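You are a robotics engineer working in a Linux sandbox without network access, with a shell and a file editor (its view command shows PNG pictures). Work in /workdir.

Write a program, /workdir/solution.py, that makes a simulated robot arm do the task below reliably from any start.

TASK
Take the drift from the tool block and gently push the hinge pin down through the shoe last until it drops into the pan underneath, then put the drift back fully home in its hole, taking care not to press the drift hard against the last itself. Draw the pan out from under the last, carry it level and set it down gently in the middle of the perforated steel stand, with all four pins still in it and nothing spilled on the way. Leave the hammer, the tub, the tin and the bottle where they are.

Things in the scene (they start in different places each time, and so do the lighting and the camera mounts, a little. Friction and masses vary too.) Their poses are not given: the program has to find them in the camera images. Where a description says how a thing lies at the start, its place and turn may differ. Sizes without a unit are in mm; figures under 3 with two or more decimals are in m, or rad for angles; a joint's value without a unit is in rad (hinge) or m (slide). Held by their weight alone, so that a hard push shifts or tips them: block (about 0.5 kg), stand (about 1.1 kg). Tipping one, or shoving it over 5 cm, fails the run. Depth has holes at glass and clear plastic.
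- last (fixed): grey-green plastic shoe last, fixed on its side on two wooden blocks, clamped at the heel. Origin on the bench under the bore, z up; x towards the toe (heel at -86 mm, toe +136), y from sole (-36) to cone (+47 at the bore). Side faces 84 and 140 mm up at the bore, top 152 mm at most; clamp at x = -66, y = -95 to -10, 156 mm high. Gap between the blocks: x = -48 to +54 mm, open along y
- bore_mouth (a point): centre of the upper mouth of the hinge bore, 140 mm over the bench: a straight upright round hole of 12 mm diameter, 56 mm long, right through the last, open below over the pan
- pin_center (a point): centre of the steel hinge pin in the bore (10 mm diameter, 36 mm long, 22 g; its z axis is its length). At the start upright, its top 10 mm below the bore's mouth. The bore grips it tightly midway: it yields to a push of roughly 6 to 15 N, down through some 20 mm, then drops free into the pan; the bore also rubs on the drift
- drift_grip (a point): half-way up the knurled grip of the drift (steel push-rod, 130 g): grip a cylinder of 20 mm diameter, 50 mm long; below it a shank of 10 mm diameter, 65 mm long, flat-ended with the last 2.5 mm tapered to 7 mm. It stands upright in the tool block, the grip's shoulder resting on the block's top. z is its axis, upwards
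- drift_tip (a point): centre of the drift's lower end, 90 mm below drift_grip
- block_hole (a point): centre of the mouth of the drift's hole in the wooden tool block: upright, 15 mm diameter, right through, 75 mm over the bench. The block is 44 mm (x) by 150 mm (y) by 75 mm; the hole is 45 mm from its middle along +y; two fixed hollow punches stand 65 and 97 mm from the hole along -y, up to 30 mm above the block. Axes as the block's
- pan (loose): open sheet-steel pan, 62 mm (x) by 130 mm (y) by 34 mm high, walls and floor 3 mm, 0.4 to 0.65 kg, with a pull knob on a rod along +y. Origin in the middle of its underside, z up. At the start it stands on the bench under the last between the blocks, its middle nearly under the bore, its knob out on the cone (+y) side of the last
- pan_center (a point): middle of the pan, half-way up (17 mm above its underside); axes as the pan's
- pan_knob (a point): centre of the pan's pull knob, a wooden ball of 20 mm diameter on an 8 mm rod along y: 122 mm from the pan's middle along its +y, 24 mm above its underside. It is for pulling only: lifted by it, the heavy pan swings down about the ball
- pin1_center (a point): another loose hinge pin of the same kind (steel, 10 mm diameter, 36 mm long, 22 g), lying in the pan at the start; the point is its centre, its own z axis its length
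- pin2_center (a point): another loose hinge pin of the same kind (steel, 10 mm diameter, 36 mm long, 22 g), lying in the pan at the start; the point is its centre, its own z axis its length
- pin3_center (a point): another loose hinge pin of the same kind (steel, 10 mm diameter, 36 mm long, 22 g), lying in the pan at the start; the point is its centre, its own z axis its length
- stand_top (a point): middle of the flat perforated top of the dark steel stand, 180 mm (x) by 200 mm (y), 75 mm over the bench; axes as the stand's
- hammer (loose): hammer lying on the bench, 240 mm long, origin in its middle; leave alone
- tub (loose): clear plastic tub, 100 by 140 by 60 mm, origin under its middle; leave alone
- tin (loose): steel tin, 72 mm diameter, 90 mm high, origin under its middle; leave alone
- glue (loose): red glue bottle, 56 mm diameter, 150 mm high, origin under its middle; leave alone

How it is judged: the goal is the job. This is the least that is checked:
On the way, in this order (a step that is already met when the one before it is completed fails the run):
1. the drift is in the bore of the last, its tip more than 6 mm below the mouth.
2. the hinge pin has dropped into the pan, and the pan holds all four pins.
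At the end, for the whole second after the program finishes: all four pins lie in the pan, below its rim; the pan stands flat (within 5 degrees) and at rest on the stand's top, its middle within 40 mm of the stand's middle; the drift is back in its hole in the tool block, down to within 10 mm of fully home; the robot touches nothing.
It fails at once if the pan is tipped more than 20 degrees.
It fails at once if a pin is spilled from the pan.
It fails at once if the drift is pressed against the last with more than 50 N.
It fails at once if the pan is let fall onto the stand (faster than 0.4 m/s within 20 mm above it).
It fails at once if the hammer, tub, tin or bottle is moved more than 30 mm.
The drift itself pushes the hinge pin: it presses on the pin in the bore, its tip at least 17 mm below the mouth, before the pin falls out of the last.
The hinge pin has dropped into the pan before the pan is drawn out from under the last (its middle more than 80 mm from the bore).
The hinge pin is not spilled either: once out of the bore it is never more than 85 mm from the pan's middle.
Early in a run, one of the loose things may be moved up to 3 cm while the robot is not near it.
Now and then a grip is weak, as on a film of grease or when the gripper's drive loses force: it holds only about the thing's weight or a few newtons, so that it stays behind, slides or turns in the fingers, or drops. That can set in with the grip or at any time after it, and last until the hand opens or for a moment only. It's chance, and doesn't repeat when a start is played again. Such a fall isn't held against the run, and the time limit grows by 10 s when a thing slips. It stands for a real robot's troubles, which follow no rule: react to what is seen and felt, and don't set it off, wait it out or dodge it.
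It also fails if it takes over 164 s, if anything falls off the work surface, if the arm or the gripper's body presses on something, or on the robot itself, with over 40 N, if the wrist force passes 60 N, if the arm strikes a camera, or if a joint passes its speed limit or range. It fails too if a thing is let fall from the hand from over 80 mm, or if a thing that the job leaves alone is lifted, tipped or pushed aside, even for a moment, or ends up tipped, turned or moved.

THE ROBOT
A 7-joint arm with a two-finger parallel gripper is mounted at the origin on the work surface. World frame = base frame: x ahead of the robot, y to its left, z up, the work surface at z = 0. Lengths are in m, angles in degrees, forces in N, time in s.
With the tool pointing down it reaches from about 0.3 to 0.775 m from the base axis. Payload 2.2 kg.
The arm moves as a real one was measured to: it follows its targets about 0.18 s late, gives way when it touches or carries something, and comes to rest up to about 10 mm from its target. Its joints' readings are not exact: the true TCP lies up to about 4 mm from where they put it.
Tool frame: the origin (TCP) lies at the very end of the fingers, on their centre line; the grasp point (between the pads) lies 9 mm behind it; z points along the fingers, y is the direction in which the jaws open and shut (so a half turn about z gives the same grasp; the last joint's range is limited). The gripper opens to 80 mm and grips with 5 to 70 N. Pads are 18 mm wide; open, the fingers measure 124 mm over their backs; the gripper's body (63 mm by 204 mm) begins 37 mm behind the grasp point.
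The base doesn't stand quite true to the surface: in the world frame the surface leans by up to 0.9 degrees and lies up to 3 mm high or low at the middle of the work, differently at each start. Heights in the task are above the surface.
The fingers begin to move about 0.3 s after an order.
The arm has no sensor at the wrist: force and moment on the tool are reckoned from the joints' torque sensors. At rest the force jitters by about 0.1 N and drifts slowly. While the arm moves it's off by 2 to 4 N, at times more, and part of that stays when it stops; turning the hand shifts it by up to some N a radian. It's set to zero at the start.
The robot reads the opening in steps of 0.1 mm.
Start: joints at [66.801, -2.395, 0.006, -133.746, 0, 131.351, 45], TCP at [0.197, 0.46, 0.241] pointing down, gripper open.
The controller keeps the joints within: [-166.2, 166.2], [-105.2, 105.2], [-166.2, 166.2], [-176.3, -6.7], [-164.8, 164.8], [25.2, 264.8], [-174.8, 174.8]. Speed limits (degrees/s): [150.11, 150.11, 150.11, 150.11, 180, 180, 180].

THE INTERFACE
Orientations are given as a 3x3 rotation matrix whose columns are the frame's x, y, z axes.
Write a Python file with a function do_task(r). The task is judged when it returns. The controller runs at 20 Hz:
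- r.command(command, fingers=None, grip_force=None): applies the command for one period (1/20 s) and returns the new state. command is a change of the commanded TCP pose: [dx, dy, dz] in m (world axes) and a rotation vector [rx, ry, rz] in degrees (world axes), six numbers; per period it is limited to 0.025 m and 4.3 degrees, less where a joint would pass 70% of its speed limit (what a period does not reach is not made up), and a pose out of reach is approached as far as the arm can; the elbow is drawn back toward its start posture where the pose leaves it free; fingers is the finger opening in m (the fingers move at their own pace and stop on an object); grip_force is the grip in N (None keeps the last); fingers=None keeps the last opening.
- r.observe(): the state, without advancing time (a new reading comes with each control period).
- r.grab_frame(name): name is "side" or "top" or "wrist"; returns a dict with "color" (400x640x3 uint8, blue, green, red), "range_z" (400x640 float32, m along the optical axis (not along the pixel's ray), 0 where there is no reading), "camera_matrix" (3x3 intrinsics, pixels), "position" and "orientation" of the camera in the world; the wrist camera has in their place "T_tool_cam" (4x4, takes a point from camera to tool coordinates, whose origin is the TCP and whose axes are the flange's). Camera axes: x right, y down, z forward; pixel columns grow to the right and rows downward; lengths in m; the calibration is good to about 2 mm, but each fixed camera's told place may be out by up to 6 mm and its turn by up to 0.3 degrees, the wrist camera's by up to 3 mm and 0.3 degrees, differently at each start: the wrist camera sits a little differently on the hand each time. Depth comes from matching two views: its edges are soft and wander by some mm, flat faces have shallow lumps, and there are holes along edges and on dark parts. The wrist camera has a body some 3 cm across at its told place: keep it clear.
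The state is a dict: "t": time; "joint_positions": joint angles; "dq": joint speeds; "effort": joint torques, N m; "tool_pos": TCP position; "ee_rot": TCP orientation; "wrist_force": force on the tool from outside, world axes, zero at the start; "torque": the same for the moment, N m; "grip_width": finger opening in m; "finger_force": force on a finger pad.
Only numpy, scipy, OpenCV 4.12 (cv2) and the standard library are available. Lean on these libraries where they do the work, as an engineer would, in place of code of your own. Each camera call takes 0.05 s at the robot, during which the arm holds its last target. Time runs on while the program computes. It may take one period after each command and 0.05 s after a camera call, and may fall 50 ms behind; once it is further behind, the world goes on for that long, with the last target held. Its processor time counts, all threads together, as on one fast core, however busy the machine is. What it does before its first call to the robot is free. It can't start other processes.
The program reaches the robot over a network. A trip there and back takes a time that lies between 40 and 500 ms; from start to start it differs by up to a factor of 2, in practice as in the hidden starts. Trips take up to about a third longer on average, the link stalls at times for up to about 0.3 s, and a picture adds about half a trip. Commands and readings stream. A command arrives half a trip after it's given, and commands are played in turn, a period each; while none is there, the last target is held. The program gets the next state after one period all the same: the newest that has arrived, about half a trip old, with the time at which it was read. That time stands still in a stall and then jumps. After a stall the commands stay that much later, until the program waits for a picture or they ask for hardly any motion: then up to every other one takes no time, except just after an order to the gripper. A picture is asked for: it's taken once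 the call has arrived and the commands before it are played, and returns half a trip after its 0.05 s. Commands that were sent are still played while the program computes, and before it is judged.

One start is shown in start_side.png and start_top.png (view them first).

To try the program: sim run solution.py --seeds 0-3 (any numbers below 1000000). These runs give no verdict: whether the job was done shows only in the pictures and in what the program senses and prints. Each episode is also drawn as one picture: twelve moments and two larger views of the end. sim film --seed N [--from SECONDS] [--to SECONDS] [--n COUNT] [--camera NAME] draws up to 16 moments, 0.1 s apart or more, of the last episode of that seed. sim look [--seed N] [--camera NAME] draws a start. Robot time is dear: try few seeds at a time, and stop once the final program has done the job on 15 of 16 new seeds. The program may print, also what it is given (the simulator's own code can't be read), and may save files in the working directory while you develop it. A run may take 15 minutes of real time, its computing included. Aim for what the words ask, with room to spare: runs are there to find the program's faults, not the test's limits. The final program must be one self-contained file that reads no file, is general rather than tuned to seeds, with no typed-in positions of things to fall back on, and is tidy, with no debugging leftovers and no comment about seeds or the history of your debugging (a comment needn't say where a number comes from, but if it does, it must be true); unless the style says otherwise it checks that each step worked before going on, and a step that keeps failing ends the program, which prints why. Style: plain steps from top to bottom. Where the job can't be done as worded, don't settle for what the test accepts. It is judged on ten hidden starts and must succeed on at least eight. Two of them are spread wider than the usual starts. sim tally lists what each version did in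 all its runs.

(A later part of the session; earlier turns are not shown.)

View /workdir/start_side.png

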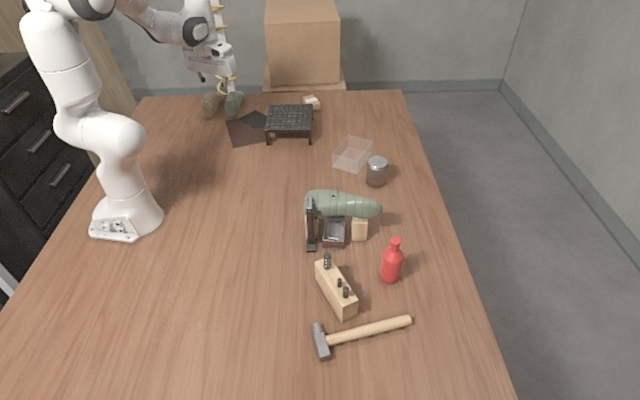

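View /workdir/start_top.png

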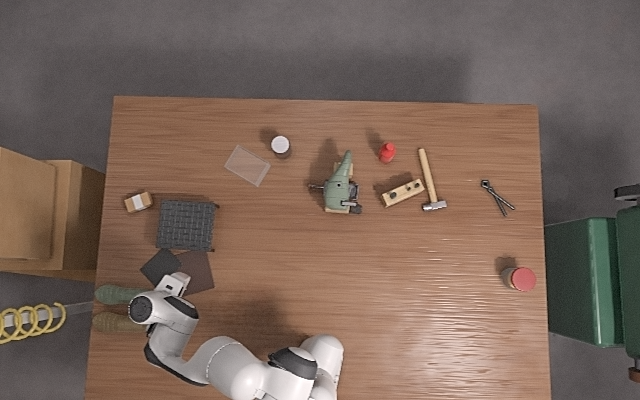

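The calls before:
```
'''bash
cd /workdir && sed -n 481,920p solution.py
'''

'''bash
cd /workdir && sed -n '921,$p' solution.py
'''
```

```text
                self.give_way()
                raise Setback(f"the hand met {force:.0f} N")

    def give_way(self):
        """Take the command back to where the hand is."""
        start, change = self.goal, difference(self.goal, self.hand)
        for share in np.linspace(0, 1, 7)[1:]:
            self.step(displaced(start, share * change))

    def move(self, goal, speed=0.25, force_limit=18.0):
        """Go straight to the goal at no more than this mean speed."""
        start, change = self.goal, difference(self.goal, goal)
        distance, angle = np.linalg.norm(change[:3]), np.linalg.norm(change[3:])
        if distance < 0.0002 and angle < 0.001:
            return
        if angle > 2 and change[5] * (yaw_of(goal) - yaw_of(start)) < 0:
            change[3:] *= 1 - 2 * np.pi / angle  # the short way round would pass the last joint's limit
        if distance > 0.15:
            self.trim = np.zeros(3)
        tilt, spin = np.linalg.norm(change[3:5]), abs(change[5])
        duration = max(distance / speed, np.sqrt(distance / 0.2), tilt / 0.3, spin / 0.7, 0.25)
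        self.follow(lambda share: displaced(start, share * change), duration, force_limit)

    def rise_to(self, height):
        """Go straight up to this height, unless the hand is higher already. A blocked hand may push off."""
        self.move(shifted(self.goal, max(height - self.goal[2, 3], 0) * UP), 0.16, force_limit=30)

    def reach(self, grasp, opening):
        """Come down on a grasp from above, the last stretch along the fingers."""
        self.opening = opening
        near = grasp @ pose([0, 0, -0.04])
        self.move(shifted(near, max(OVER_ALL - near[2, 3], 0) * UP))
        self.move(near, 0.13)
        self.move(grasp, 0.04, force_limit=12)
        self.settle(0.002, rounds=3)
        if np.linalg.norm(self.error()) > 0.007:
            self.give_way()
            raise Setback("the hand did not get to its grasp")

    def wait(self, duration):
        for _ in range(round(duration / PERIOD)):
            self.step(self.goal)

    def rest(self):
        """Wait until the readings show that the last motion is over."""
        self.wait(LAG - 3 * PERIOD)
        states = deque(maxlen=4)
        for _ in range(20):
            states.append(self.state)
            elapsed = states[-1]["t"] - states[0]["t"]
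            if elapsed > 0.12 and np.linalg.norm(states[-1]["tool_pos"] - states[0]["tool_pos"]) < 0.003 * elapsed:
                break
            self.step(self.goal)

    def error(self, point=(0, 0, 0)):
        """How far a point of the hand is from where the goal puts it."""
        return apply(self.goal, point) - apply(self.hand, point)

    def settle(self, tolerance, point=(0, 0, 0), rounds=4):
        """Trim the command until a point of the hand is at its goal; height counts half."""
        self.rest()
        for _ in range(rounds):
            error = self.error(point)
            if np.linalg.norm(error * [1, 1, 0.5]) < tolerance:
                break
            for _ in range(4):
                self.trim = np.clip(self.trim + 0.18 * error, -0.018, 0.018)
                self.step(self.goal)
            self.rest()

    def grasp(self, name, width, grip):
        """Close the fingers on a thing of known width; if the grip feels weak, open them and try again."""
        opening, self.grip = self.opening, grip
        for _ in range(3):
            self._fingers(0)
            self.wait(0.15)
            if abs(self.width - width) < 0.004 and not self.grip_is_weak:
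                self.gripped, self.gripped_width = name, self.width
                return
            found, force = self.width, self.state["finger_force"]
            self._fingers(opening)
            if abs(found - width) >= 0.004:
                raise Setback(f"the fingers closed to {1000 * found:.0f} mm on the {name}")
            print(f"The grip on the {name} is weak ({force:.0f} N); gripping again.")
        raise StepFailed(f"the grip on the {name} stays weak")

    def release(self, opening):
        self.gripped, self.load = None, 0.0
        self._fingers(opening)

    def _fingers(self, opening):
        """Order an opening and wait until the fingers have come to rest."""
        self.opening = opening
        before, states = self.width, deque(maxlen=5)
        for count in range(60):
            self.step(self.goal)
            states.append(self.state)
            still = states[-1]["t"] - states[0]["t"] > 0.15 and abs(self.width - states[0]["grip_width"]) < 0.0003
            if still and (abs(self.width - before) > 0.002 or count > 30):
                break

    def look(self, pause=0.7):
        """A wrist picture, taken after a pause for the arm to come to rest."""
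        self.wait(pause)
        frame = self.robot.grab_frame("wrist")
        self.step(self.goal)
        self.check_grip()
        return View(frame, self.hand)

    def resync(self):
        """With the hand free and at rest, accept where it is if the arm could not follow its commands."""
        miss = difference(self.goal, self.hand)
        if np.linalg.norm(miss[:3]) > 0.018 or np.linalg.norm(miss[3:]) > 0.08:
            self.rest()
            miss = difference(self.goal, self.hand)
            self.goal, self.aim, self.sent = (displaced(frame, miss) for frame in (self.goal, self.aim, self.sent))


# ---------------------------------------------------------------- finding room

def box_surface(low, high, spacing):
    """Points on the faces of a box."""
    axes = [np.linspace(a, b, int(np.ceil((b - a) / spacing)) + 1) for a, b in zip(low, high)]
    points = np.stack(np.meshgrid(*axes), axis=-1).reshape(-1, 3)
    return points[(np.isclose(points, low) | np.isclose(points, high)).any(axis=1)]


# The gripper's body, the wrist and the camera as boxes in the tool frame.
HAND_BOXES = np.array([[[-0.0315, -0.102, -0.105], [0.0315, 0.102, -0.046]],
                       [[-0.042, -0.042, -0.25], [0.042, 0.042, -0.12]],
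                       [[0.05, -0.03, -0.115], [0.087, 0.04, -0.077]]])
HAND_BODY = np.vstack([box_surface(*corners, spacing) for corners, spacing in zip(HAND_BOXES, (0.02, 0.045, 0.025))])
PAN_BODY = np.vstack([box_surface([-0.031, -0.065, 0], [0.031, 0.065, PAN_HEIGHT], 0.022),
                      box_surface([-0.004, 0.08, 0.024], [0.004, 0.11, 0.024], 0.016),
                      KNOB + 0.010 * np.r_[np.eye(3), -np.eye(3)]])
ACROSS = pointing_down(np.pi / 2)
NARROW, WIDE = 0.038, 0.08  # finger openings


def hand_points(opening):
    """Points on the hand with its tapering fingers at this opening."""
    back = [(0, 0), (0.014, 0), (0.014, -0.018), (0.025, -0.034)]
    fingers = [[x, side * (opening / 2 + y), z] for x in (-0.011, 0.011) for side in (-1, 1) for y, z in back]
    return np.vstack([HAND_BODY, fingers])


def hand_room(hand, obstacles):
    """Distance, up to 25 mm, from the hand's body to the nearest obstacle point, also as it comes from above."""
    near = obstacles[np.linalg.norm(obstacles[:, :2] - hand[:2, 3], axis=1) < 0.22]
    points = unapply(hand, np.vstack([near - above * UP for above in (0, 0.04, 0.08)]))
    return np.min([np.linalg.norm(np.maximum(np.maximum(low - points, points - high), 0), axis=1)
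                   for low, high in HAND_BOXES], initial=0.025)


def roomiest(hands, obstacles):
    """The first of the hand poses that is well clear of the obstacles, or else the best; None if all touch."""
    best = max(hands, key=lambda hand: hand_room(hand, obstacles), default=None)
    return best if best is not None and hand_room(best, obstacles) > 0.004 else None


def bare_spot(overhead, near):
    """A place (x, y) in easy reach, not far from near, with nothing round it on the bench."""
    radius, bearing = np.meshgrid(np.arange(0.36, 0.6, 0.02), np.radians(np.arange(-50, 51, 4)))
    spots = np.c_[(radius * np.cos(bearing)).ravel(), (radius * np.sin(bearing)).ravel()]
    room = spatial.KDTree(overhead.between(0.018, 0.17)[:, :2]).query(spots, k=[8])[0][:, 0]
    return spots[np.argmax(np.minimum(room, 0.15) - 0.05 * np.linalg.norm(spots - near[:2], axis=1))]


def planar(x, y, z, yaw):
    c, s = np.cos(yaw), np.sin(yaw)
    return np.array([[c, -s, 0, x], [s, c, 0, y], [0, 0, 1, z], [0, 0, 0, 1]])


def flatten(frame):
    return np.r_[frame[:3, 3], yaw_of(frame)]


def pan_grasp(point, lean=0.0, roll=0.0):
    """Hand pose in the pan's frame: jaws across the pan, camera on the knob's side, leaning away from the knob."""
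    return pose(point, turn("xy", [lean, roll]) @ ACROSS) @ pose([0, 0, PAD_DEPTH])


class Room:
    """Distance to the nearest obstacle, in the last's frame."""

    CELL = 0.004

    def __init__(self, views, overhead, last_view, last, pan, stand):
        """The wrist views and the overhead one must be fresh; last_view is used for the fixed last only."""
        self.last = last
        ends = unapply(last, [pan[:3, 3], stand[:3, 3]])[:, :2]
        self.corner = ends.min(axis=0) - [0.2, 0.1]
        self.shape = tuple(((ends.max(axis=0) + 0.2 - self.corner) / self.CELL).astype(int))
        x, y = np.indices(self.shape) * self.CELL + self.corner[:, None, None]
        floor = apply(last, np.dstack([x, y, 0 * x]))
        on_stand = unapply(stand, floor)
        from_stand = stand_outline(on_stand[..., 0], on_stand[..., 1])
        from_last = box(x - 0.02, y + 0.025, (0.23, 0.16))
        tops = np.max([self._height_map(view, pan, 0.012, 4) for view in views]
                      + [self._height_map(last_view, pan, 0.012, 4) * (from_last < 0)], axis=0)
        # Tall things that the wrist camera saw only in part, and the clear tub, which is a wide hole in the
        # depth, are taken to stand wherever the wrist camera does not see through to the bench.
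        suspected = ndimage.grey_dilation(self._height_map(overhead, pan, 0.06, 0.5), 5) * (from_last > 0.02)
        suspected *= from_stand > 0.025
        for view in views + [overhead]:
            size = 5 if view is overhead else 11
            hole = cv2.morphologyEx(view.holes.astype(np.float32), cv2.MORPH_OPEN, np.ones((size, size), np.uint8))
            suspected = np.maximum(suspected, TUB_HEIGHT * (view.sample(hole, floor + 0.03 * view.up) > 0.5))
        bare = [view.sample(view.bare, floor + height * view.up) > 0.5 for view in views for height in (0.01, 0.058)]
        tops = np.maximum(tops, ndimage.grey_opening(suspected * ~np.any(bare, axis=0), 2))
        # The things that must not be touched get some extra room.
        tops *= from_stand > 0.012
        tops = np.maximum(tops, ndimage.grey_dilation((tops + 0.002) * (tops > 0) * (from_last > 0), 3))
        # The stand is a plate with an apron, on four corner legs.
        tops[from_stand < 0] = STAND_HEIGHT
        legs = (np.abs(on_stand[..., :2]) > np.array(STAND_SIZE) / 2 - 0.016).all(axis=2)
        bottoms = np.where((from_stand < 0) & ~legs, STAND_HEIGHT - 0.018, -1)
        # Between its two blocks the last is a bridge, as round below as above.
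        from_gap = np.abs(x - 0.003) - 0.051
        blocks = (from_gap > 0) & (from_gap < 0.03) & (np.abs(y + 0.009) < 0.037)
        tops[blocks] = np.maximum(tops[blocks], 0.084)
        bridge = (from_gap < 0) & (np.abs(y) < 0.06)
        tops[bridge & (tops < 0.1)] = 0
        bottoms[bridge] = np.minimum(0.222 - tops[bridge], 0.102)
        z = np.arange(0, 0.22, self.CELL)
        solid = (z < tops[..., None]) & (z > bottoms[..., None])
        self.distance = self.CELL * (ndimage.distance_transform_edt(~solid) - 0.5)
        self.distance[solid] = -self.CELL * (ndimage.distance_transform_cdt(solid)[solid] - 0.5)

    def _height_map(self, view, pan, lowest, density):
        """Height over each cell of what is not the pan or the fingers; sparser points than density are noise."""
        seen = (view.heights > lowest) & (view.heights < 0.165)
        points, heights = view.points[seen], view.heights[seen]
        on_pan = unapply(pan, points)
        other = (box(on_pan[:, 0], on_pan[:, 1] - 0.033, (0.08, 0.215)) > 0) | (on_pan[:, 2] > 0.045)
        cells = np.round((unapply(self.last, points)[:, :2] - self.corner) / self.CELL).astype(int)
        kept = other & (cells >= 0).all(axis=1) & (cells < self.shape).all(axis=1)
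        tops, counts = np.zeros((2, *self.shape))
        np.maximum.at(tops, tuple(cells[kept].T), heights[kept])
        np.add.at(counts, tuple(cells[kept].T), 1)
        tops[np.minimum(counts, ndimage.uniform_filter(counts, 3)) < density] = 0
        return ndimage.grey_closing(tops, 3)

    def clearances(self, placed):
        """Distances to the obstacles of all points in a list of (pose, points)."""
        points = np.vstack([apply(frame, points) for frame, points in placed])
        cells = (points - np.r_[self.corner, 0]) / self.CELL
        return ndimage.map_coordinates(self.distance, cells.T, order=1, mode="nearest")


class PanPlan:
    """How to get the pan out: pull it to `out`, grip it across, and lift it through `low` to `high`.

    Places are (x, y, z, yaw) in the last's frame. The plain way is straight out and straight up; it is
    bent only as far as the obstacles demand.
    """

    MARGIN = 0.015
    CARRY_HEIGHT = STAND_HEIGHT + 0.025
    # Each free number: its plain value, its limits, and the change that counts as large.
    PLAIN, LOWEST, HIGHEST, LARGE = np.array([
        (0.14, 0.06, 0.24, 0.2), (0, -0.5, 0.5, 1.5), (0, -0.9, 0.9, 1.5), (0, -0.9, 0.9, 1.5),  # pull: how far, 3 yaws
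        (0, -0.05, 0.7, 1.0), (0, -0.05, 0.7, 2.0), (0, -0.3, 0.3, 0.6),  # hand on the knob: first and last lean, roll
        (0.006, -0.004, 0.025, 0.03), (0.017, 0.015, 0.027, 0.02), (0, -0.45, 0.2, 1.0),  # hand on the pan: y, z, lean
        (0, -0.08, 0.08, 0.25), (0, -0.03, 0.08, 0.25), (0.015, 0.012, 0.05, 0.2), (0, -0.6, 0.6, 2.0),  # out to low
        (0, -0.1, 0.1, 0.25), (0, -0.03, 0.08, 0.25), (0, -0.5, 0.5, 2.0),  # low to high: x, y, yaw
    ]).T

    def __init__(self, room, pan, pulled_by=None):
        """Given the plan by which it was pulled, the pan is gripped where it now stands."""
        self.room, self.pull = room, pulled_by is None
        self.start = flatten(np.linalg.inv(room.last) @ pan) * [1, 1, 0, 1]
        self.frame = pan @ np.linalg.inv(planar(*self.start))  # the last's frame, tied to this sighting of the pan
        self.hands = hand_points(NARROW), hand_points(WIDE)
        best, enough = self.PLAIN, 0.011
        for guess in self._guesses(pulled_by):
            if self._clearances(best).min() > enough:
                break
            fit = optimize.least_squares(self._residuals, guess, bounds=(self.LOWEST, self.HIGHEST),
                                         x_scale=self.LARGE, max_nfev=30, ftol=0.005)
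            best = max(best, fit.x, key=lambda numbers: self._clearances(numbers).min())
            enough *= 0.8
        self.clearance = self._clearances(best).min()
        self._adopt(best)

    def _guesses(self, pulled_by):
        """Starting points for the search: long and short pulls, straight or swerving to either side."""
        if pulled_by:
            yield pulled_by.numbers
        for (length, lean), swerve in itertools.product([(0.14, 0), (0.09, 0.5)], (0, 0.4, -0.4)):
            guess = self.PLAIN.copy()
            guess[[0, 2, 3, 5]] = length, swerve * (lean == 0), swerve * (lean == 0), lean
            guess[[10, 11, 13, 15]] = -0.04 * swerve, 0.05 * lean, swerve, 0.06 * lean
            yield guess

    def _adopt(self, numbers):
        self.numbers = numbers
        (reach,), yaws, self.leans, (self.roll, along, height, lean), low, high = np.split(numbers, [1, 4, 6, 10, 14])
        # Pulled by its knob, the pan follows like a trailer: its middle only ever moves along its length.
        shares = np.linspace(0, 1, 31)
        yaws = np.interp(shares, np.linspace(0, 1, 4), np.r_[self.start[3], yaws])
        velocity = max(reach - self.start[1], 0) * np.c_[-np.sin(yaws), np.cos(yaws), 0 * yaws]
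        self.track = np.c_[self.start[:3] + integrate.cumulative_trapezoid(velocity, shares, axis=0, initial=0), yaws]
        self.out = self.track[-1] if self.pull else self.start
        self.grasp = pan_grasp([0, along, height], lean)
        self.low = self.out + low
        self.high = self.low * [1, 1, 0, 1] + np.insert(high, 2, self.CARRY_HEIGHT)

    def pulling(self, share):
        """Poses of the pan and of the hand along the pull."""
        pan = planar(*(np.interp(share, np.linspace(0, 1, len(column)), column) for column in self.track.T))
        return pan, pan @ pan_grasp(KNOB, np.interp(share, [0, 1], self.leans), self.roll) @ pose([0, 0, -0.002])

    def lifting(self):
        """The pan's way points from just off the bench to the carrying height."""
        return [self.out + [0, 0, 0.012, 0], self.low, self.high]

    def _clearances(self, numbers):
        def coming_and_going(hand, points):
            near = hand @ pose([0, 0, -0.04])
            return [(hand, points), (near, points), (shifted(near, 0.035 * UP), points)]

        self._adopt(numbers)
        narrow, wide = self.hands
        placed, over_bench = coming_and_going(planar(*self.out) @ self.grasp, wide), []
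        if self.pull:
            pulling = [self.pulling(share) for share in np.linspace(0, 1, 7)]
            placed += [(pan, PAN_BODY) for pan, _ in pulling[1:]] + [(hand, narrow) for _, hand in pulling[1:-1]]
            for _, hand in pulling[0], pulling[-1]:
                placed += coming_and_going(hand, narrow)
                over_bench.append(apply(hand, HAND_BODY)[:, 2].min())
        raised, low, high = self.lifting()
        for place in np.r_[np.linspace(raised, low, 4), np.linspace(low, high, 10)[1:]]:
            pan = planar(*place)
            placed += [(pan, PAN_BODY), (pan @ self.grasp, wide)]
        return np.r_[self.room.clearances(placed), over_bench]

    def _residuals(self, numbers):
        crowding = np.maximum(1 - self._clearances(numbers) / self.MARGIN, 0) ** 3
        return np.r_[3 * crowding, (numbers - self.PLAIN) / self.LARGE]


def plan_carry(room, start, grasp, stand):
    """Way points of the pan from start to over the stand's middle: as low and as little turned as there is room for."""
    middle = unapply(room.last, stand[:3, 3])
    hand = hand_points(WIDE)
    wanted = min(room.clearances([(planar(*start), PAN_BODY), (planar(*start) @ grasp, hand)]).min(), 0.018)

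    def route(height, yaw):
        return [np.r_[start[:2], height, start[3]], np.r_[middle[:2], height, yaw]]

    def cost(choice):
        height, yaw = choice
        pans = [planar(*place) for place in np.linspace(*route(height, yaw), 14)]
        on_way = room.clearances([(pan, PAN_BODY) for pan in pans] + [(pan @ grasp, hand) for pan in pans]).min()
        at_end = room.clearances([(planar(*middle[:2], STAND_HEIGHT, yaw) @ grasp, HAND_BODY)]).min()
        shortfall = max(wanted - on_way, 0) + max(0.02 - at_end, 0)
        return 10 * shortfall + height + 0.01 * abs(yaw - start[3]) + 0.005 * abs(yaw)

    heights = PanPlan.CARRY_HEIGHT + np.array([0, 0.02, 0.045, 0.075])
    return route(*min(itertools.product(heights, np.radians(np.arange(-60, 61, 20))), key=cost))


# ---------------------------------------------------------------- handling the drift

HANGING_DRIFT = pose([0, 0, SHANK_LENGTH + GRIP_LENGTH / 2 - PAD_DEPTH], turn("x", np.pi))
DRIFT_WEIGHT = 1.3
PIN_FREE_DEPTH = 0.038  # with the drift's tip this deep, the pin is well past where the bore grips it


class Hole:
    """An upright hole that takes the drift."""

    def __init__(self, name, mouth, up, height, radii):
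        self.name, self.mouth, self.up, self.height, self.radii = name, mouth, up, height, radii


class Drift:
    """The drift and the moves made with it. `held` is its pose in the hand, as last seen."""

    YAWS = sorted(np.radians(np.arange(-90, 91, 15)), key=abs)

    def __init__(self, arm, obstacles):
        self.arm, self.obstacles = arm, obstacles
        self.held, self.yaw = HANGING_DRIFT, 0.0

    def depth(self, hole, hand):
        return (hole.mouth - apply(hand, self.held[:3, 3])) @ hole.up

    def hand_for(self, hole, depth, yaw):
        """Hand pose that holds the drift on the hole's axis, its tip this far below the mouth."""
        rotation = pointing_down(yaw, hole.up)
        rotation = swing(rotation @ self.held[:3, 2], hole.up) @ rotation
        return pose(hole.mouth - depth * hole.up - rotation @ self.held[:3, 3], rotation)

    def move_to(self, hole, depth, speed=0.25, force_limit=18.0):
        self.arm.move(self.hand_for(hole, depth, self.yaw), speed, force_limit)

    def choose_yaw(self, hole):
        """Keep the hand's turn about the drift if there is room for that at the hole; else find one that has."""
        yaws = [self.yaw, *self.YAWS]
        hands = [self.hand_for(hole, SHANK_LENGTH, yaw) for yaw in yaws]
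        best = roomiest(hands, self.obstacles)
        if best is None:
            raise StepFailed(f"there is no room for the hand at the {hole.name}")
        self.yaw = next(yaw for yaw, hand in zip(yaws, hands) if hand is best)

    def measure(self, view, floor):
        """Update the pose in the hand; returns how far the drift has slid along the fingers."""
        for tilt in (0, 0.25, -0.25, 0.5, -0.5):
            seen = drift_in_hand(view, turn("y", tilt) @ self.held[:3, :3], floor)
            if seen is not None:
                break
        else:
            raise Setback("the drift is not where it should be in the fingers")
        slide = np.linalg.norm(seen[:3, 3]) - np.linalg.norm(self.held[:3, 3])
        self.held = seen
        return abs(slide)

    def take(self, hole, top):
        """Grip the drift that stands in the hole."""
        self.held, self.yaw = HANGING_DRIFT, 0.0
        self.choose_yaw(hole)
        middle = top + GRIP_LENGTH / 2 * unit(hole.mouth - top)
        self._grip(pose(middle - PAD_DEPTH * hole.up, pointing_down(self.yaw, hole.up)))

    def _grip(self, grasp, opening=NARROW):
        self.arm.reach(grasp, opening)
        self.arm.grasp("drift", 2 * GRIP_RADIUS, 70)
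        self.arm.load = DRIFT_WEIGHT

    def take_from_bench(self, near, overhead):
        """Grip the lying drift with the hand leaning back by 45 degrees, so that it can then be held upright."""
        arm = self.arm
        for _ in range(2):
            view = look_down(arm, near[:2] - [0.02, 0], 0.22)
            lying = find_lying_drift(view)
            if lying is None:
                raise Setback("the dropped drift has rolled away")
            obstacles = np.vstack([view.between(0.03, 0.17)[::9], self.obstacles])
```

```text
            grasp = roomiest(self._lying_grasps(lying, [np.pi / 4], [0]), obstacles)
            if grasp is not None:
                self._grip(grasp)
                self.yaw = np.clip(yaw_of(grasp), -np.pi / 2, np.pi / 2)
                tip = lying @ pose([SHANK_LENGTH + GRIP_LENGTH / 2, 0, 0], turn("y", -np.pi / 2))
                self.held = np.linalg.inv(grasp) @ tip
                arm.rise_to(OVER_ALL + SHANK_LENGTH + GRIP_LENGTH / 2)
                return
            # It lies awkwardly: first move it, as it lies, to a bare part of the bench.
            # Jaws that come down askew turn it square as they close.
            sides = [side + skew for skew in (0, 0.35, -0.35, 0.7, -0.7) for side in (0, np.pi)]
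            grasp = roomiest(self._lying_grasps(lying, [0, -0.35, 0.35, -0.7, 0.7], sides), obstacles)
            if grasp is None:
                break
            self._grip(grasp, opening=0.052)
            arm.rise_to(OVER_ALL + 0.02)
            near = view.at_height(bare_spot(overhead, near), GRIP_RADIUS)
            tipwards = np.sign(grasp[:3, 0] @ lying[:3, 0])
            spin = np.copysign(np.pi / 2, -near[1] * tipwards) - yaw_of(grasp)  # leaves its tip pointing inwards
            hand = pose(near, turn("z", spin)) @ shifted(grasp, -lying[:3, 3])
            arm.move(shifted(hand, OVER_ALL * UP))
            arm.move(shifted(hand, 0.02 * UP), 0.2)
            arm.move(hand, 0.03)
            arm.rest()
            arm.release(NARROW)
        raise StepFailed("there is no room for the hand at the dropped drift")

    @staticmethod
    def _lying_grasps(lying, leans, sides):
        """Grasps across the lying drift's grip, but none that overturns the last joint or cramps the arm."""
        hands = [lying @ pose([0.004, 0, 0.005], turn("z", side) @ turn("y", -lean) @ pointing_down(0))
                 @ pose([0, 0, PAD_DEPTH]) for side in sides for lean in leans]
        return [hand for hand in hands
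                if abs(yaw_of(hand)) < np.radians(105) and np.linalg.norm(apply(hand, [0, 0, -0.22])[:2]) > 0.36]

    def draw_from(self, hole):
        """Lift the drift out of the hole and clear of everything; if it slides on the way, let it back in."""
        arm = self.arm
        arm.move(shifted(arm.goal, max(self.depth(hole, arm.goal) - 0.02, 0) * hole.up), 0.05, force_limit=30)
        if self.measure(arm.look(pause=0.3), hole.height + 0.008) > 0.006 or arm.grip_is_weak:
            self.leave_in(hole)
            raise Setback(f"the drift slid in the fingers on its way out of the {hole.name}")
        self.move_to(hole, -0.015, 0.06, force_limit=30)
        arm.rise_to(OVER_ALL + np.linalg.norm(self.held[:3, 3]))

    def enter(self, hole):
        """Carry the drift over the hole, aim by eye, and lower its tip into the mouth."""
        arm = self.arm
        self.choose_yaw(hole)
        self.move_to(hole, hole.height - OVER_ALL)
        hover = 0.025
        for _ in range(5):
            self.move_to(hole, -hover, 0.1)
            view = arm.look()
            arm.resync()
            self.measure(view, hole.height + 0.008)
            mouth = find_mouth(view, hole.mouth, hole.radii, 0.012)
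            if mouth is None:
                mouth = find_mouth(view, hole.mouth, hole.radii, 0.045)
            if mouth is None:
                print(f"The mouth of the {hole.name} is not to be seen; looking from higher up.")
                hover += 0.015
                continue
            hole.mouth = mouth
            self.move_to(hole, -0.005, 0.03)
            arm.settle(0.0011, self.held[:3, 3], rounds=3)
            self.move_to(hole, 0.011, 0.02)
            arm.rest()
            if self.depth(hole, arm.hand) > 0.006 and self._is_in(hole):
                return
            print(f"The drift missed the {hole.name}; aiming again.")
        raise StepFailed(f"the drift does not go into the {hole.name}")

    def _is_in(self, hole):
        """A weak grip lets the hand go down while the drift stays on the rim, so look as well."""
        self.measure(self.arm.look(pause=0), hole.height + 0.008)
        return self.depth(hole, self.arm.hand) > 0.005

    def push_pin(self, bore):
        """Push down, a little further each time, until the tip is seen to be past the tight part of the bore.

        Returns how far the drift slid up between the fingers.
        """
        arm = self.arm
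        before = self.held
        first = target = PIN_FREE_DEPTH + 0.014  # the arm gives way by some of this
        for _ in range(6):
            self.move_to(bore, target, 0.014, force_limit=35)
            self.measure(arm.look(pause=0.5), bore.height + 0.008)
            if self.depth(bore, arm.hand) > PIN_FREE_DEPTH:
                return np.linalg.norm(before[:3, 3]) - np.linalg.norm(self.held[:3, 3])
            target = max(self.depth(bore, arm.goal) + 0.008, first)
        raise StepFailed("the hinge pin does not yield")

    def leave_in(self, hole):
        """Lower the drift until its shoulder rests on the mouth, and let go."""
        self.move_to(hole, SHANK_LENGTH + 0.001, 0.04, force_limit=25)
        self.arm.rest()
        if self.depth(hole, self.arm.hand) < SHANK_LENGTH / 3:
            raise StepFailed(f"the drift sticks in the {hole.name}")
        self.arm.release(NARROW)


def look_down(arm, xy, height, yaw=0.0):
    """A wrist picture with the empty hand over a place."""
    arm.rise_to(OVER_ALL)
    arm.move(pose(np.r_[xy[:2], height], pointing_down(yaw)))
    view = arm.look()
    arm.resync()
    return view


def drift_standing_in(view, hole):
    """Centre of the drift's top if it stands in the hole, at any depth, or None."""
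    points = view.between(hole.height + GRIP_LENGTH - 0.006, hole.height + DRIFT_LENGTH + 0.006, hole.mouth, 0.03)
    if len(points) < 100:
        return None
    top = hole.height + np.percentile(points[:, 2], 80) - hole.mouth[2]
    return find_drift_top(view, hole.mouth, top, 0.04)


def tall_things(views, home):
    """Points that could be in the way of the hand at a hole, without the drift's own."""
    points = np.vstack([view.between(0.088, 0.17)[::2 if view.hand is None else 12] for view in views])
    return points[np.linalg.norm(points[:, :2] - home.mouth[:2], axis=1) > 0.035]


def recover_drift(arm, drift, home, bore, overhead):
    """Find the drift after a setback and grip it again. Returns the hole it is in, or None if it hangs free."""
    lost_at = arm.hand[:3, 3]
    holes = sorted((home, bore), key=lambda hole: np.linalg.norm((hole.mouth - lost_at)[:2]))
    midway = (home.mouth + bore.mouth) / 2
    arm.rise_to(holes[0].height + DRIFT_LENGTH + 0.02)
    for place in (holes[0].mouth, holes[1].mouth, midway + [0.12, 0, 0], midway - [0.1, 0, 0]):
        view = look_down(arm, place, 0.285)
        for hole in holes:
            top = drift_standing_in(view, hole)
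            if top is not None:
                drift.take(hole, top)
                return hole
        lying = find_lying_drift(view)
        if lying is not None:
            drift.take_from_bench(lying[:3, 3], overhead)
            return None
    raise StepFailed("the drift was dropped and is nowhere to be seen")


def push_pin_and_return_drift(arm, drift, home, bore, overhead):
    """Take, push, put back. After a setback the drift is gripped again and the steps go on from where it is."""
    pushed = False
    for attempt in range(5):
        try:
            if attempt == 0:
                drift.take(home, home.mouth + GRIP_LENGTH * home.up)
                hole = home
            elif arm.is_holding:
                arm.rise_to(OVER_ALL + DRIFT_LENGTH)
                drift.measure(arm.look(), 0.16)
                hole = None
            else:
                hole = recover_drift(arm, drift, home, bore, overhead)
            if not pushed:
                if hole is home:
                    drift.draw_from(home)
                if hole is not bore:
                    drift.enter(bore)
                slide = drift.push_pin(bore)
                hole, pushed = bore, True
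                print("The hinge pin is pushed out.")
                if slide > 0.006 or arm.grip_is_weak:
                    drift.leave_in(bore)
                    raise Setback("the grip on the drift gave way while pushing")
            if hole is bore:
                drift.draw_from(bore)
            if hole is not home:
                drift.enter(home)
            drift.leave_in(home)
            top = drift_standing_in(look_down(arm, home.mouth, 0.2, drift.yaw), home)
            if top is None or (top - home.mouth) @ home.up > GRIP_LENGTH + 0.004:
                raise Setback("the drift is not fully home")
            print("The drift is back home.")
            return
        except Setback as setback:
            print(f"Setback: {setback}.")
            if arm.gripped and not arm.is_holding:
                arm.release(NARROW)
    raise StepFailed("the drift keeps slipping")


# ---------------------------------------------------------------- handling the pan

PAN_WEIGHT = 6.0


def look_at_pan(arm, expected, ahead=0.0):
    """Pose of the pan near the expected one, on the bench or on the stand, and the picture."""
    arm.opening = WIDE
    view = look_down(arm, apply(expected, [0, 0.01 + ahead, 0]), max(expected[2, 3] + 0.14, OVER_ALL),
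                     yaw_of(expected) + np.pi / 2)
    for floor in sorted((0.0, STAND_HEIGHT), key=lambda floor: abs(floor - expected[2, 3])):
        pan = find_pan(view, expected, floor)
        if pan is not None:
            return pan, view
    raise StepFailed("the pan is not to be seen standing flat")


def pull_pan(arm, plan):
    """Draw the pan out by its knob."""
    def hand_at(share):
        return plan.frame @ plan.pulling(share)[1]

    arm.reach(hand_at(0), NARROW)
    arm.grasp("knob", 0.019, 40)
    length, turning = np.linalg.norm((plan.out - plan.start)[:2]), np.abs(np.diff(plan.track[:, 3])).sum()
    arm.follow(hand_at, 1.0 + length / 0.06 + turning / 0.8)
    arm.settle(0.004, rounds=1)
    arm.release(NARROW)
    arm.move(arm.goal @ pose([0, 0, -0.04]))


def carry_pan(arm, pan, grasp, way, goal):
    """Grip the pan across its middle, take it level along the way, and set it down at the goal."""
    arm.reach(pan @ grasp, WIDE)
    arm.grasp("pan", PAN_SIZE[0], 70)
    held = np.linalg.inv(arm.hand) @ pan
    arm.load = PAN_WEIGHT
    passed = []
    try:
        for place in way:
            arm.move(place @ grasp, 0.1 if place is way[-1] else 0.06)
            passed.append(place)
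            if place is way[0]:
                arm.settle(0.002, rounds=1)
            # Check the grip just off the ground, and again before crossing to the goal.
            if (place is way[0] or place is way[-2]) and (pan_has_slipped(arm.look(0.2), held) or arm.grip_is_weak):
                raise Setback("the grip on the pan gave way")
    except Setback:
        if arm.is_holding:
            for place in reversed(passed):
                arm.move(place @ grasp, 0.1, force_limit=30)
            set_down(arm, pan @ grasp)
        raise
    set_down(arm, goal @ grasp)


def set_down(arm, hand):
    """Lower the pan slowly, hand its weight over to what is under it, and let go."""
    arm.move(shifted(hand, -0.002 * UP), 0.013, force_limit=35)
    arm.load = 0.0
    arm.wait(0.4)
    arm.rest()
    arm.release(WIDE)
    arm.move(arm.goal @ pose([0, 0, -0.04]))


def next_plan(room, pan, pulled_by):
    """A plan to lift the pan if it has come out far enough for that, or else a plan to pull it."""
    plans = []
    if pulled_by and unapply(room.last, pan[:3, 3])[1] > pulled_by.out[1] - 0.015:
        plans.append(PanPlan(room, pan, pulled_by))
    if not plans or plans[0].clearance < min(0.002, pulled_by.clearance - 0.003):
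        plans.append(PanPlan(room, pan))
    best = max(plans, key=lambda plan: plan.clearance)
    if best.clearance < -0.003:
        raise StepFailed("there is no room to get the pan out")
    return best


def move_pan_to_stand(arm, room, pan, stand):
    """Pull, then carry, looking at the pan after each move. Returns its pose on the stand and the picture."""
    def on_stand(frame):
        return stand @ planar(0, 0, 0, yaw_of(frame) - yaw_of(stand))

    pulled_by = None
    for _ in range(6):
        try:
            if unapply(stand, pan[:3, 3])[2] > -0.02:  # on the stand, but off its middle
                expected = on_stand(pan)
                way = [shifted(pan, 0.015 * UP), shifted(expected, 0.015 * UP)]
                carry_pan(arm, pan, pan_grasp([0, 0.006, 0.017]), way, expected)
            elif (plan := next_plan(room, pan, pulled_by)).pull:
                pulled_by, expected = plan, plan.frame @ planar(*plan.out)
                pull_pan(arm, plan)
            else:
                places = plan.lifting() + plan_carry(room, plan.high, plan.grasp, stand)
                way = [plan.frame @ planar(*place) for place in places]
                expected = on_stand(way[-1])
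                carry_pan(arm, pan, plan.grasp, way, expected)
        except Setback as setback:
            print(f"Setback: {setback}.")
            if arm.gripped == "pan":
                expected = planar(*arm.hand[:2, 3], 0, yaw_of(arm.hand) - np.pi / 2)
            else:
                expected = pan
            if arm.gripped:
                arm.release(WIDE if arm.gripped == "pan" else NARROW)
        under_last = max(0.13 - np.linalg.norm(expected[:3, 3] - room.last[:3, 3]), 0)
        pan, view = look_at_pan(arm, expected, ahead=under_last)
        offset = unapply(stand, pan[:3, 3])
        if np.linalg.norm(offset) < 0.02:
            print(f"The pan is on the stand, {1000 * np.linalg.norm(offset[:2]):.0f} mm from its middle.")
            return pan, view
    raise StepFailed("the pan does not get to the stand")


def lay_pins_down(arm, pan, view):
    """The hinge pin may land on end, standing above the rim: tip it over with the closed fingertips."""
    for attempt in range(4):
        pins = pan_contents(view, pan)
        standing = pins[pins[:, 2] > PAN_HEIGHT - 0.003]
        if len(standing) < 25:
            cells = np.unique(np.round(pins[:, :2] / 0.0015), axis=0)
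            count = len(cells) * 0.0015 ** 2 / PIN_SHADOW
            if count < 3.3:
                raise StepFailed(f"only about {count:.1f} pins are to be seen in the pan")
            print(f"All pins lie below the rim; they cover as much of the floor as {count:.1f} pins.")
            return
        if attempt == 3:
            break
        x, y, _ = np.median(standing, axis=0)
        # Tip it along the pan, towards the longer stretch of bare floor.
        ahead = pins[pins[:, 2] < 0.016, 1] - y
        bare = {side: np.percentile(np.r_[side * ahead[side * ahead > 0.007], 0.062 - side * y], 3) for side in (1, -1)}
        sides = [side for side in bare if abs(y - 0.023 * side) < 0.048]
        side = max(sides, key=bare.get)
        start, end = (pan @ pose([np.clip(x, -0.007, 0.007), np.clip(y + side * along, -0.048, 0.048), 0.025],
                                 pointing_down(np.pi / 2)) for along in (-0.023, 0.012))
        arm.opening = 0.001
        arm.move(start @ pose([0, 0, -0.025]), 0.08)
        arm.settle(0.003, rounds=2)
        arm.move(start, 0.04)
        arm.move(end, 0.03)
        arm.wait(0.3)
        arm.move(end @ pose([0, 0, -0.04]))
        pan, view = look_at_pan(arm, pan)
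    raise StepFailed("a pin keeps standing on end in the pan")


# ---------------------------------------------------------------- the job

def do_job(r):
    arm = Arm(r)

    # 1. Find things roughly from overhead.
    overhead = View(r.grab_frame("top"))
    last_xy, block_xy, stand_xy = survey(overhead)

    # 2. Look closely at the bore and at the drift.
    last_view = look_down(arm, last_xy, 0.25)
    mouth = find_mouth(last_view, last_view.at_height(last_xy, BORE_HEIGHT), BORE_RINGS, 0.035)
    if mouth is None:
        raise StepFailed("the wrist camera does not find the bore")
    bore = Hole("bore", mouth, last_view.up, BORE_HEIGHT, BORE_RINGS)
    last = find_last(last_view, mouth)
    block_view = look_down(arm, block_xy, 0.22)
    top = find_drift_top(block_view, block_xy, BLOCK_HEIGHT + GRIP_LENGTH, 0.1)
    if top is None:
        raise StepFailed("the wrist camera does not find the drift")
    home = Hole("block", top - GRIP_LENGTH * block_view.up, block_view.up, BLOCK_HEIGHT, [HOLE_RADIUS])

    # 3. Push the pin out and put the drift back.
    drift = Drift(arm, tall_things([overhead, last_view, block_view], home))
    push_pin_and_return_drift(arm, drift, home, bore, overhead)

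    # 4. Look at the stand, the pan and what is round them.
    overhead = View(r.grab_frame("top"))
    arm.opening = WIDE
    across = yaw_of(last) + np.pi / 2
    stand_view = look_down(arm, stand_xy + 0.015 * last[:2, 1], 0.28, across)
    stand = find_stand(stand_view, stand_xy)
    pan_view = look_down(arm, apply(last, [0, 0.17, 0]), 0.27, across)
    pan = find_pan(pan_view, last, 0.0)
    if pan is None:
        raise StepFailed("the wrist camera does not find the pan")
    room = Room([stand_view, pan_view], overhead, last_view, last, pan, stand)

    # 5. Draw the pan out, carry it to the stand and set it down.
    pan, view = move_pan_to_stand(arm, room, pan, stand)

    # 6. See that all the pins lie flat.
    lay_pins_down(arm, pan, view)


def do_task(r):
    try:
        do_job(r)
        print("Done.")
    except (StepFailed, Setback) as reason:
        print(f"Stopped: {reason}.")
```

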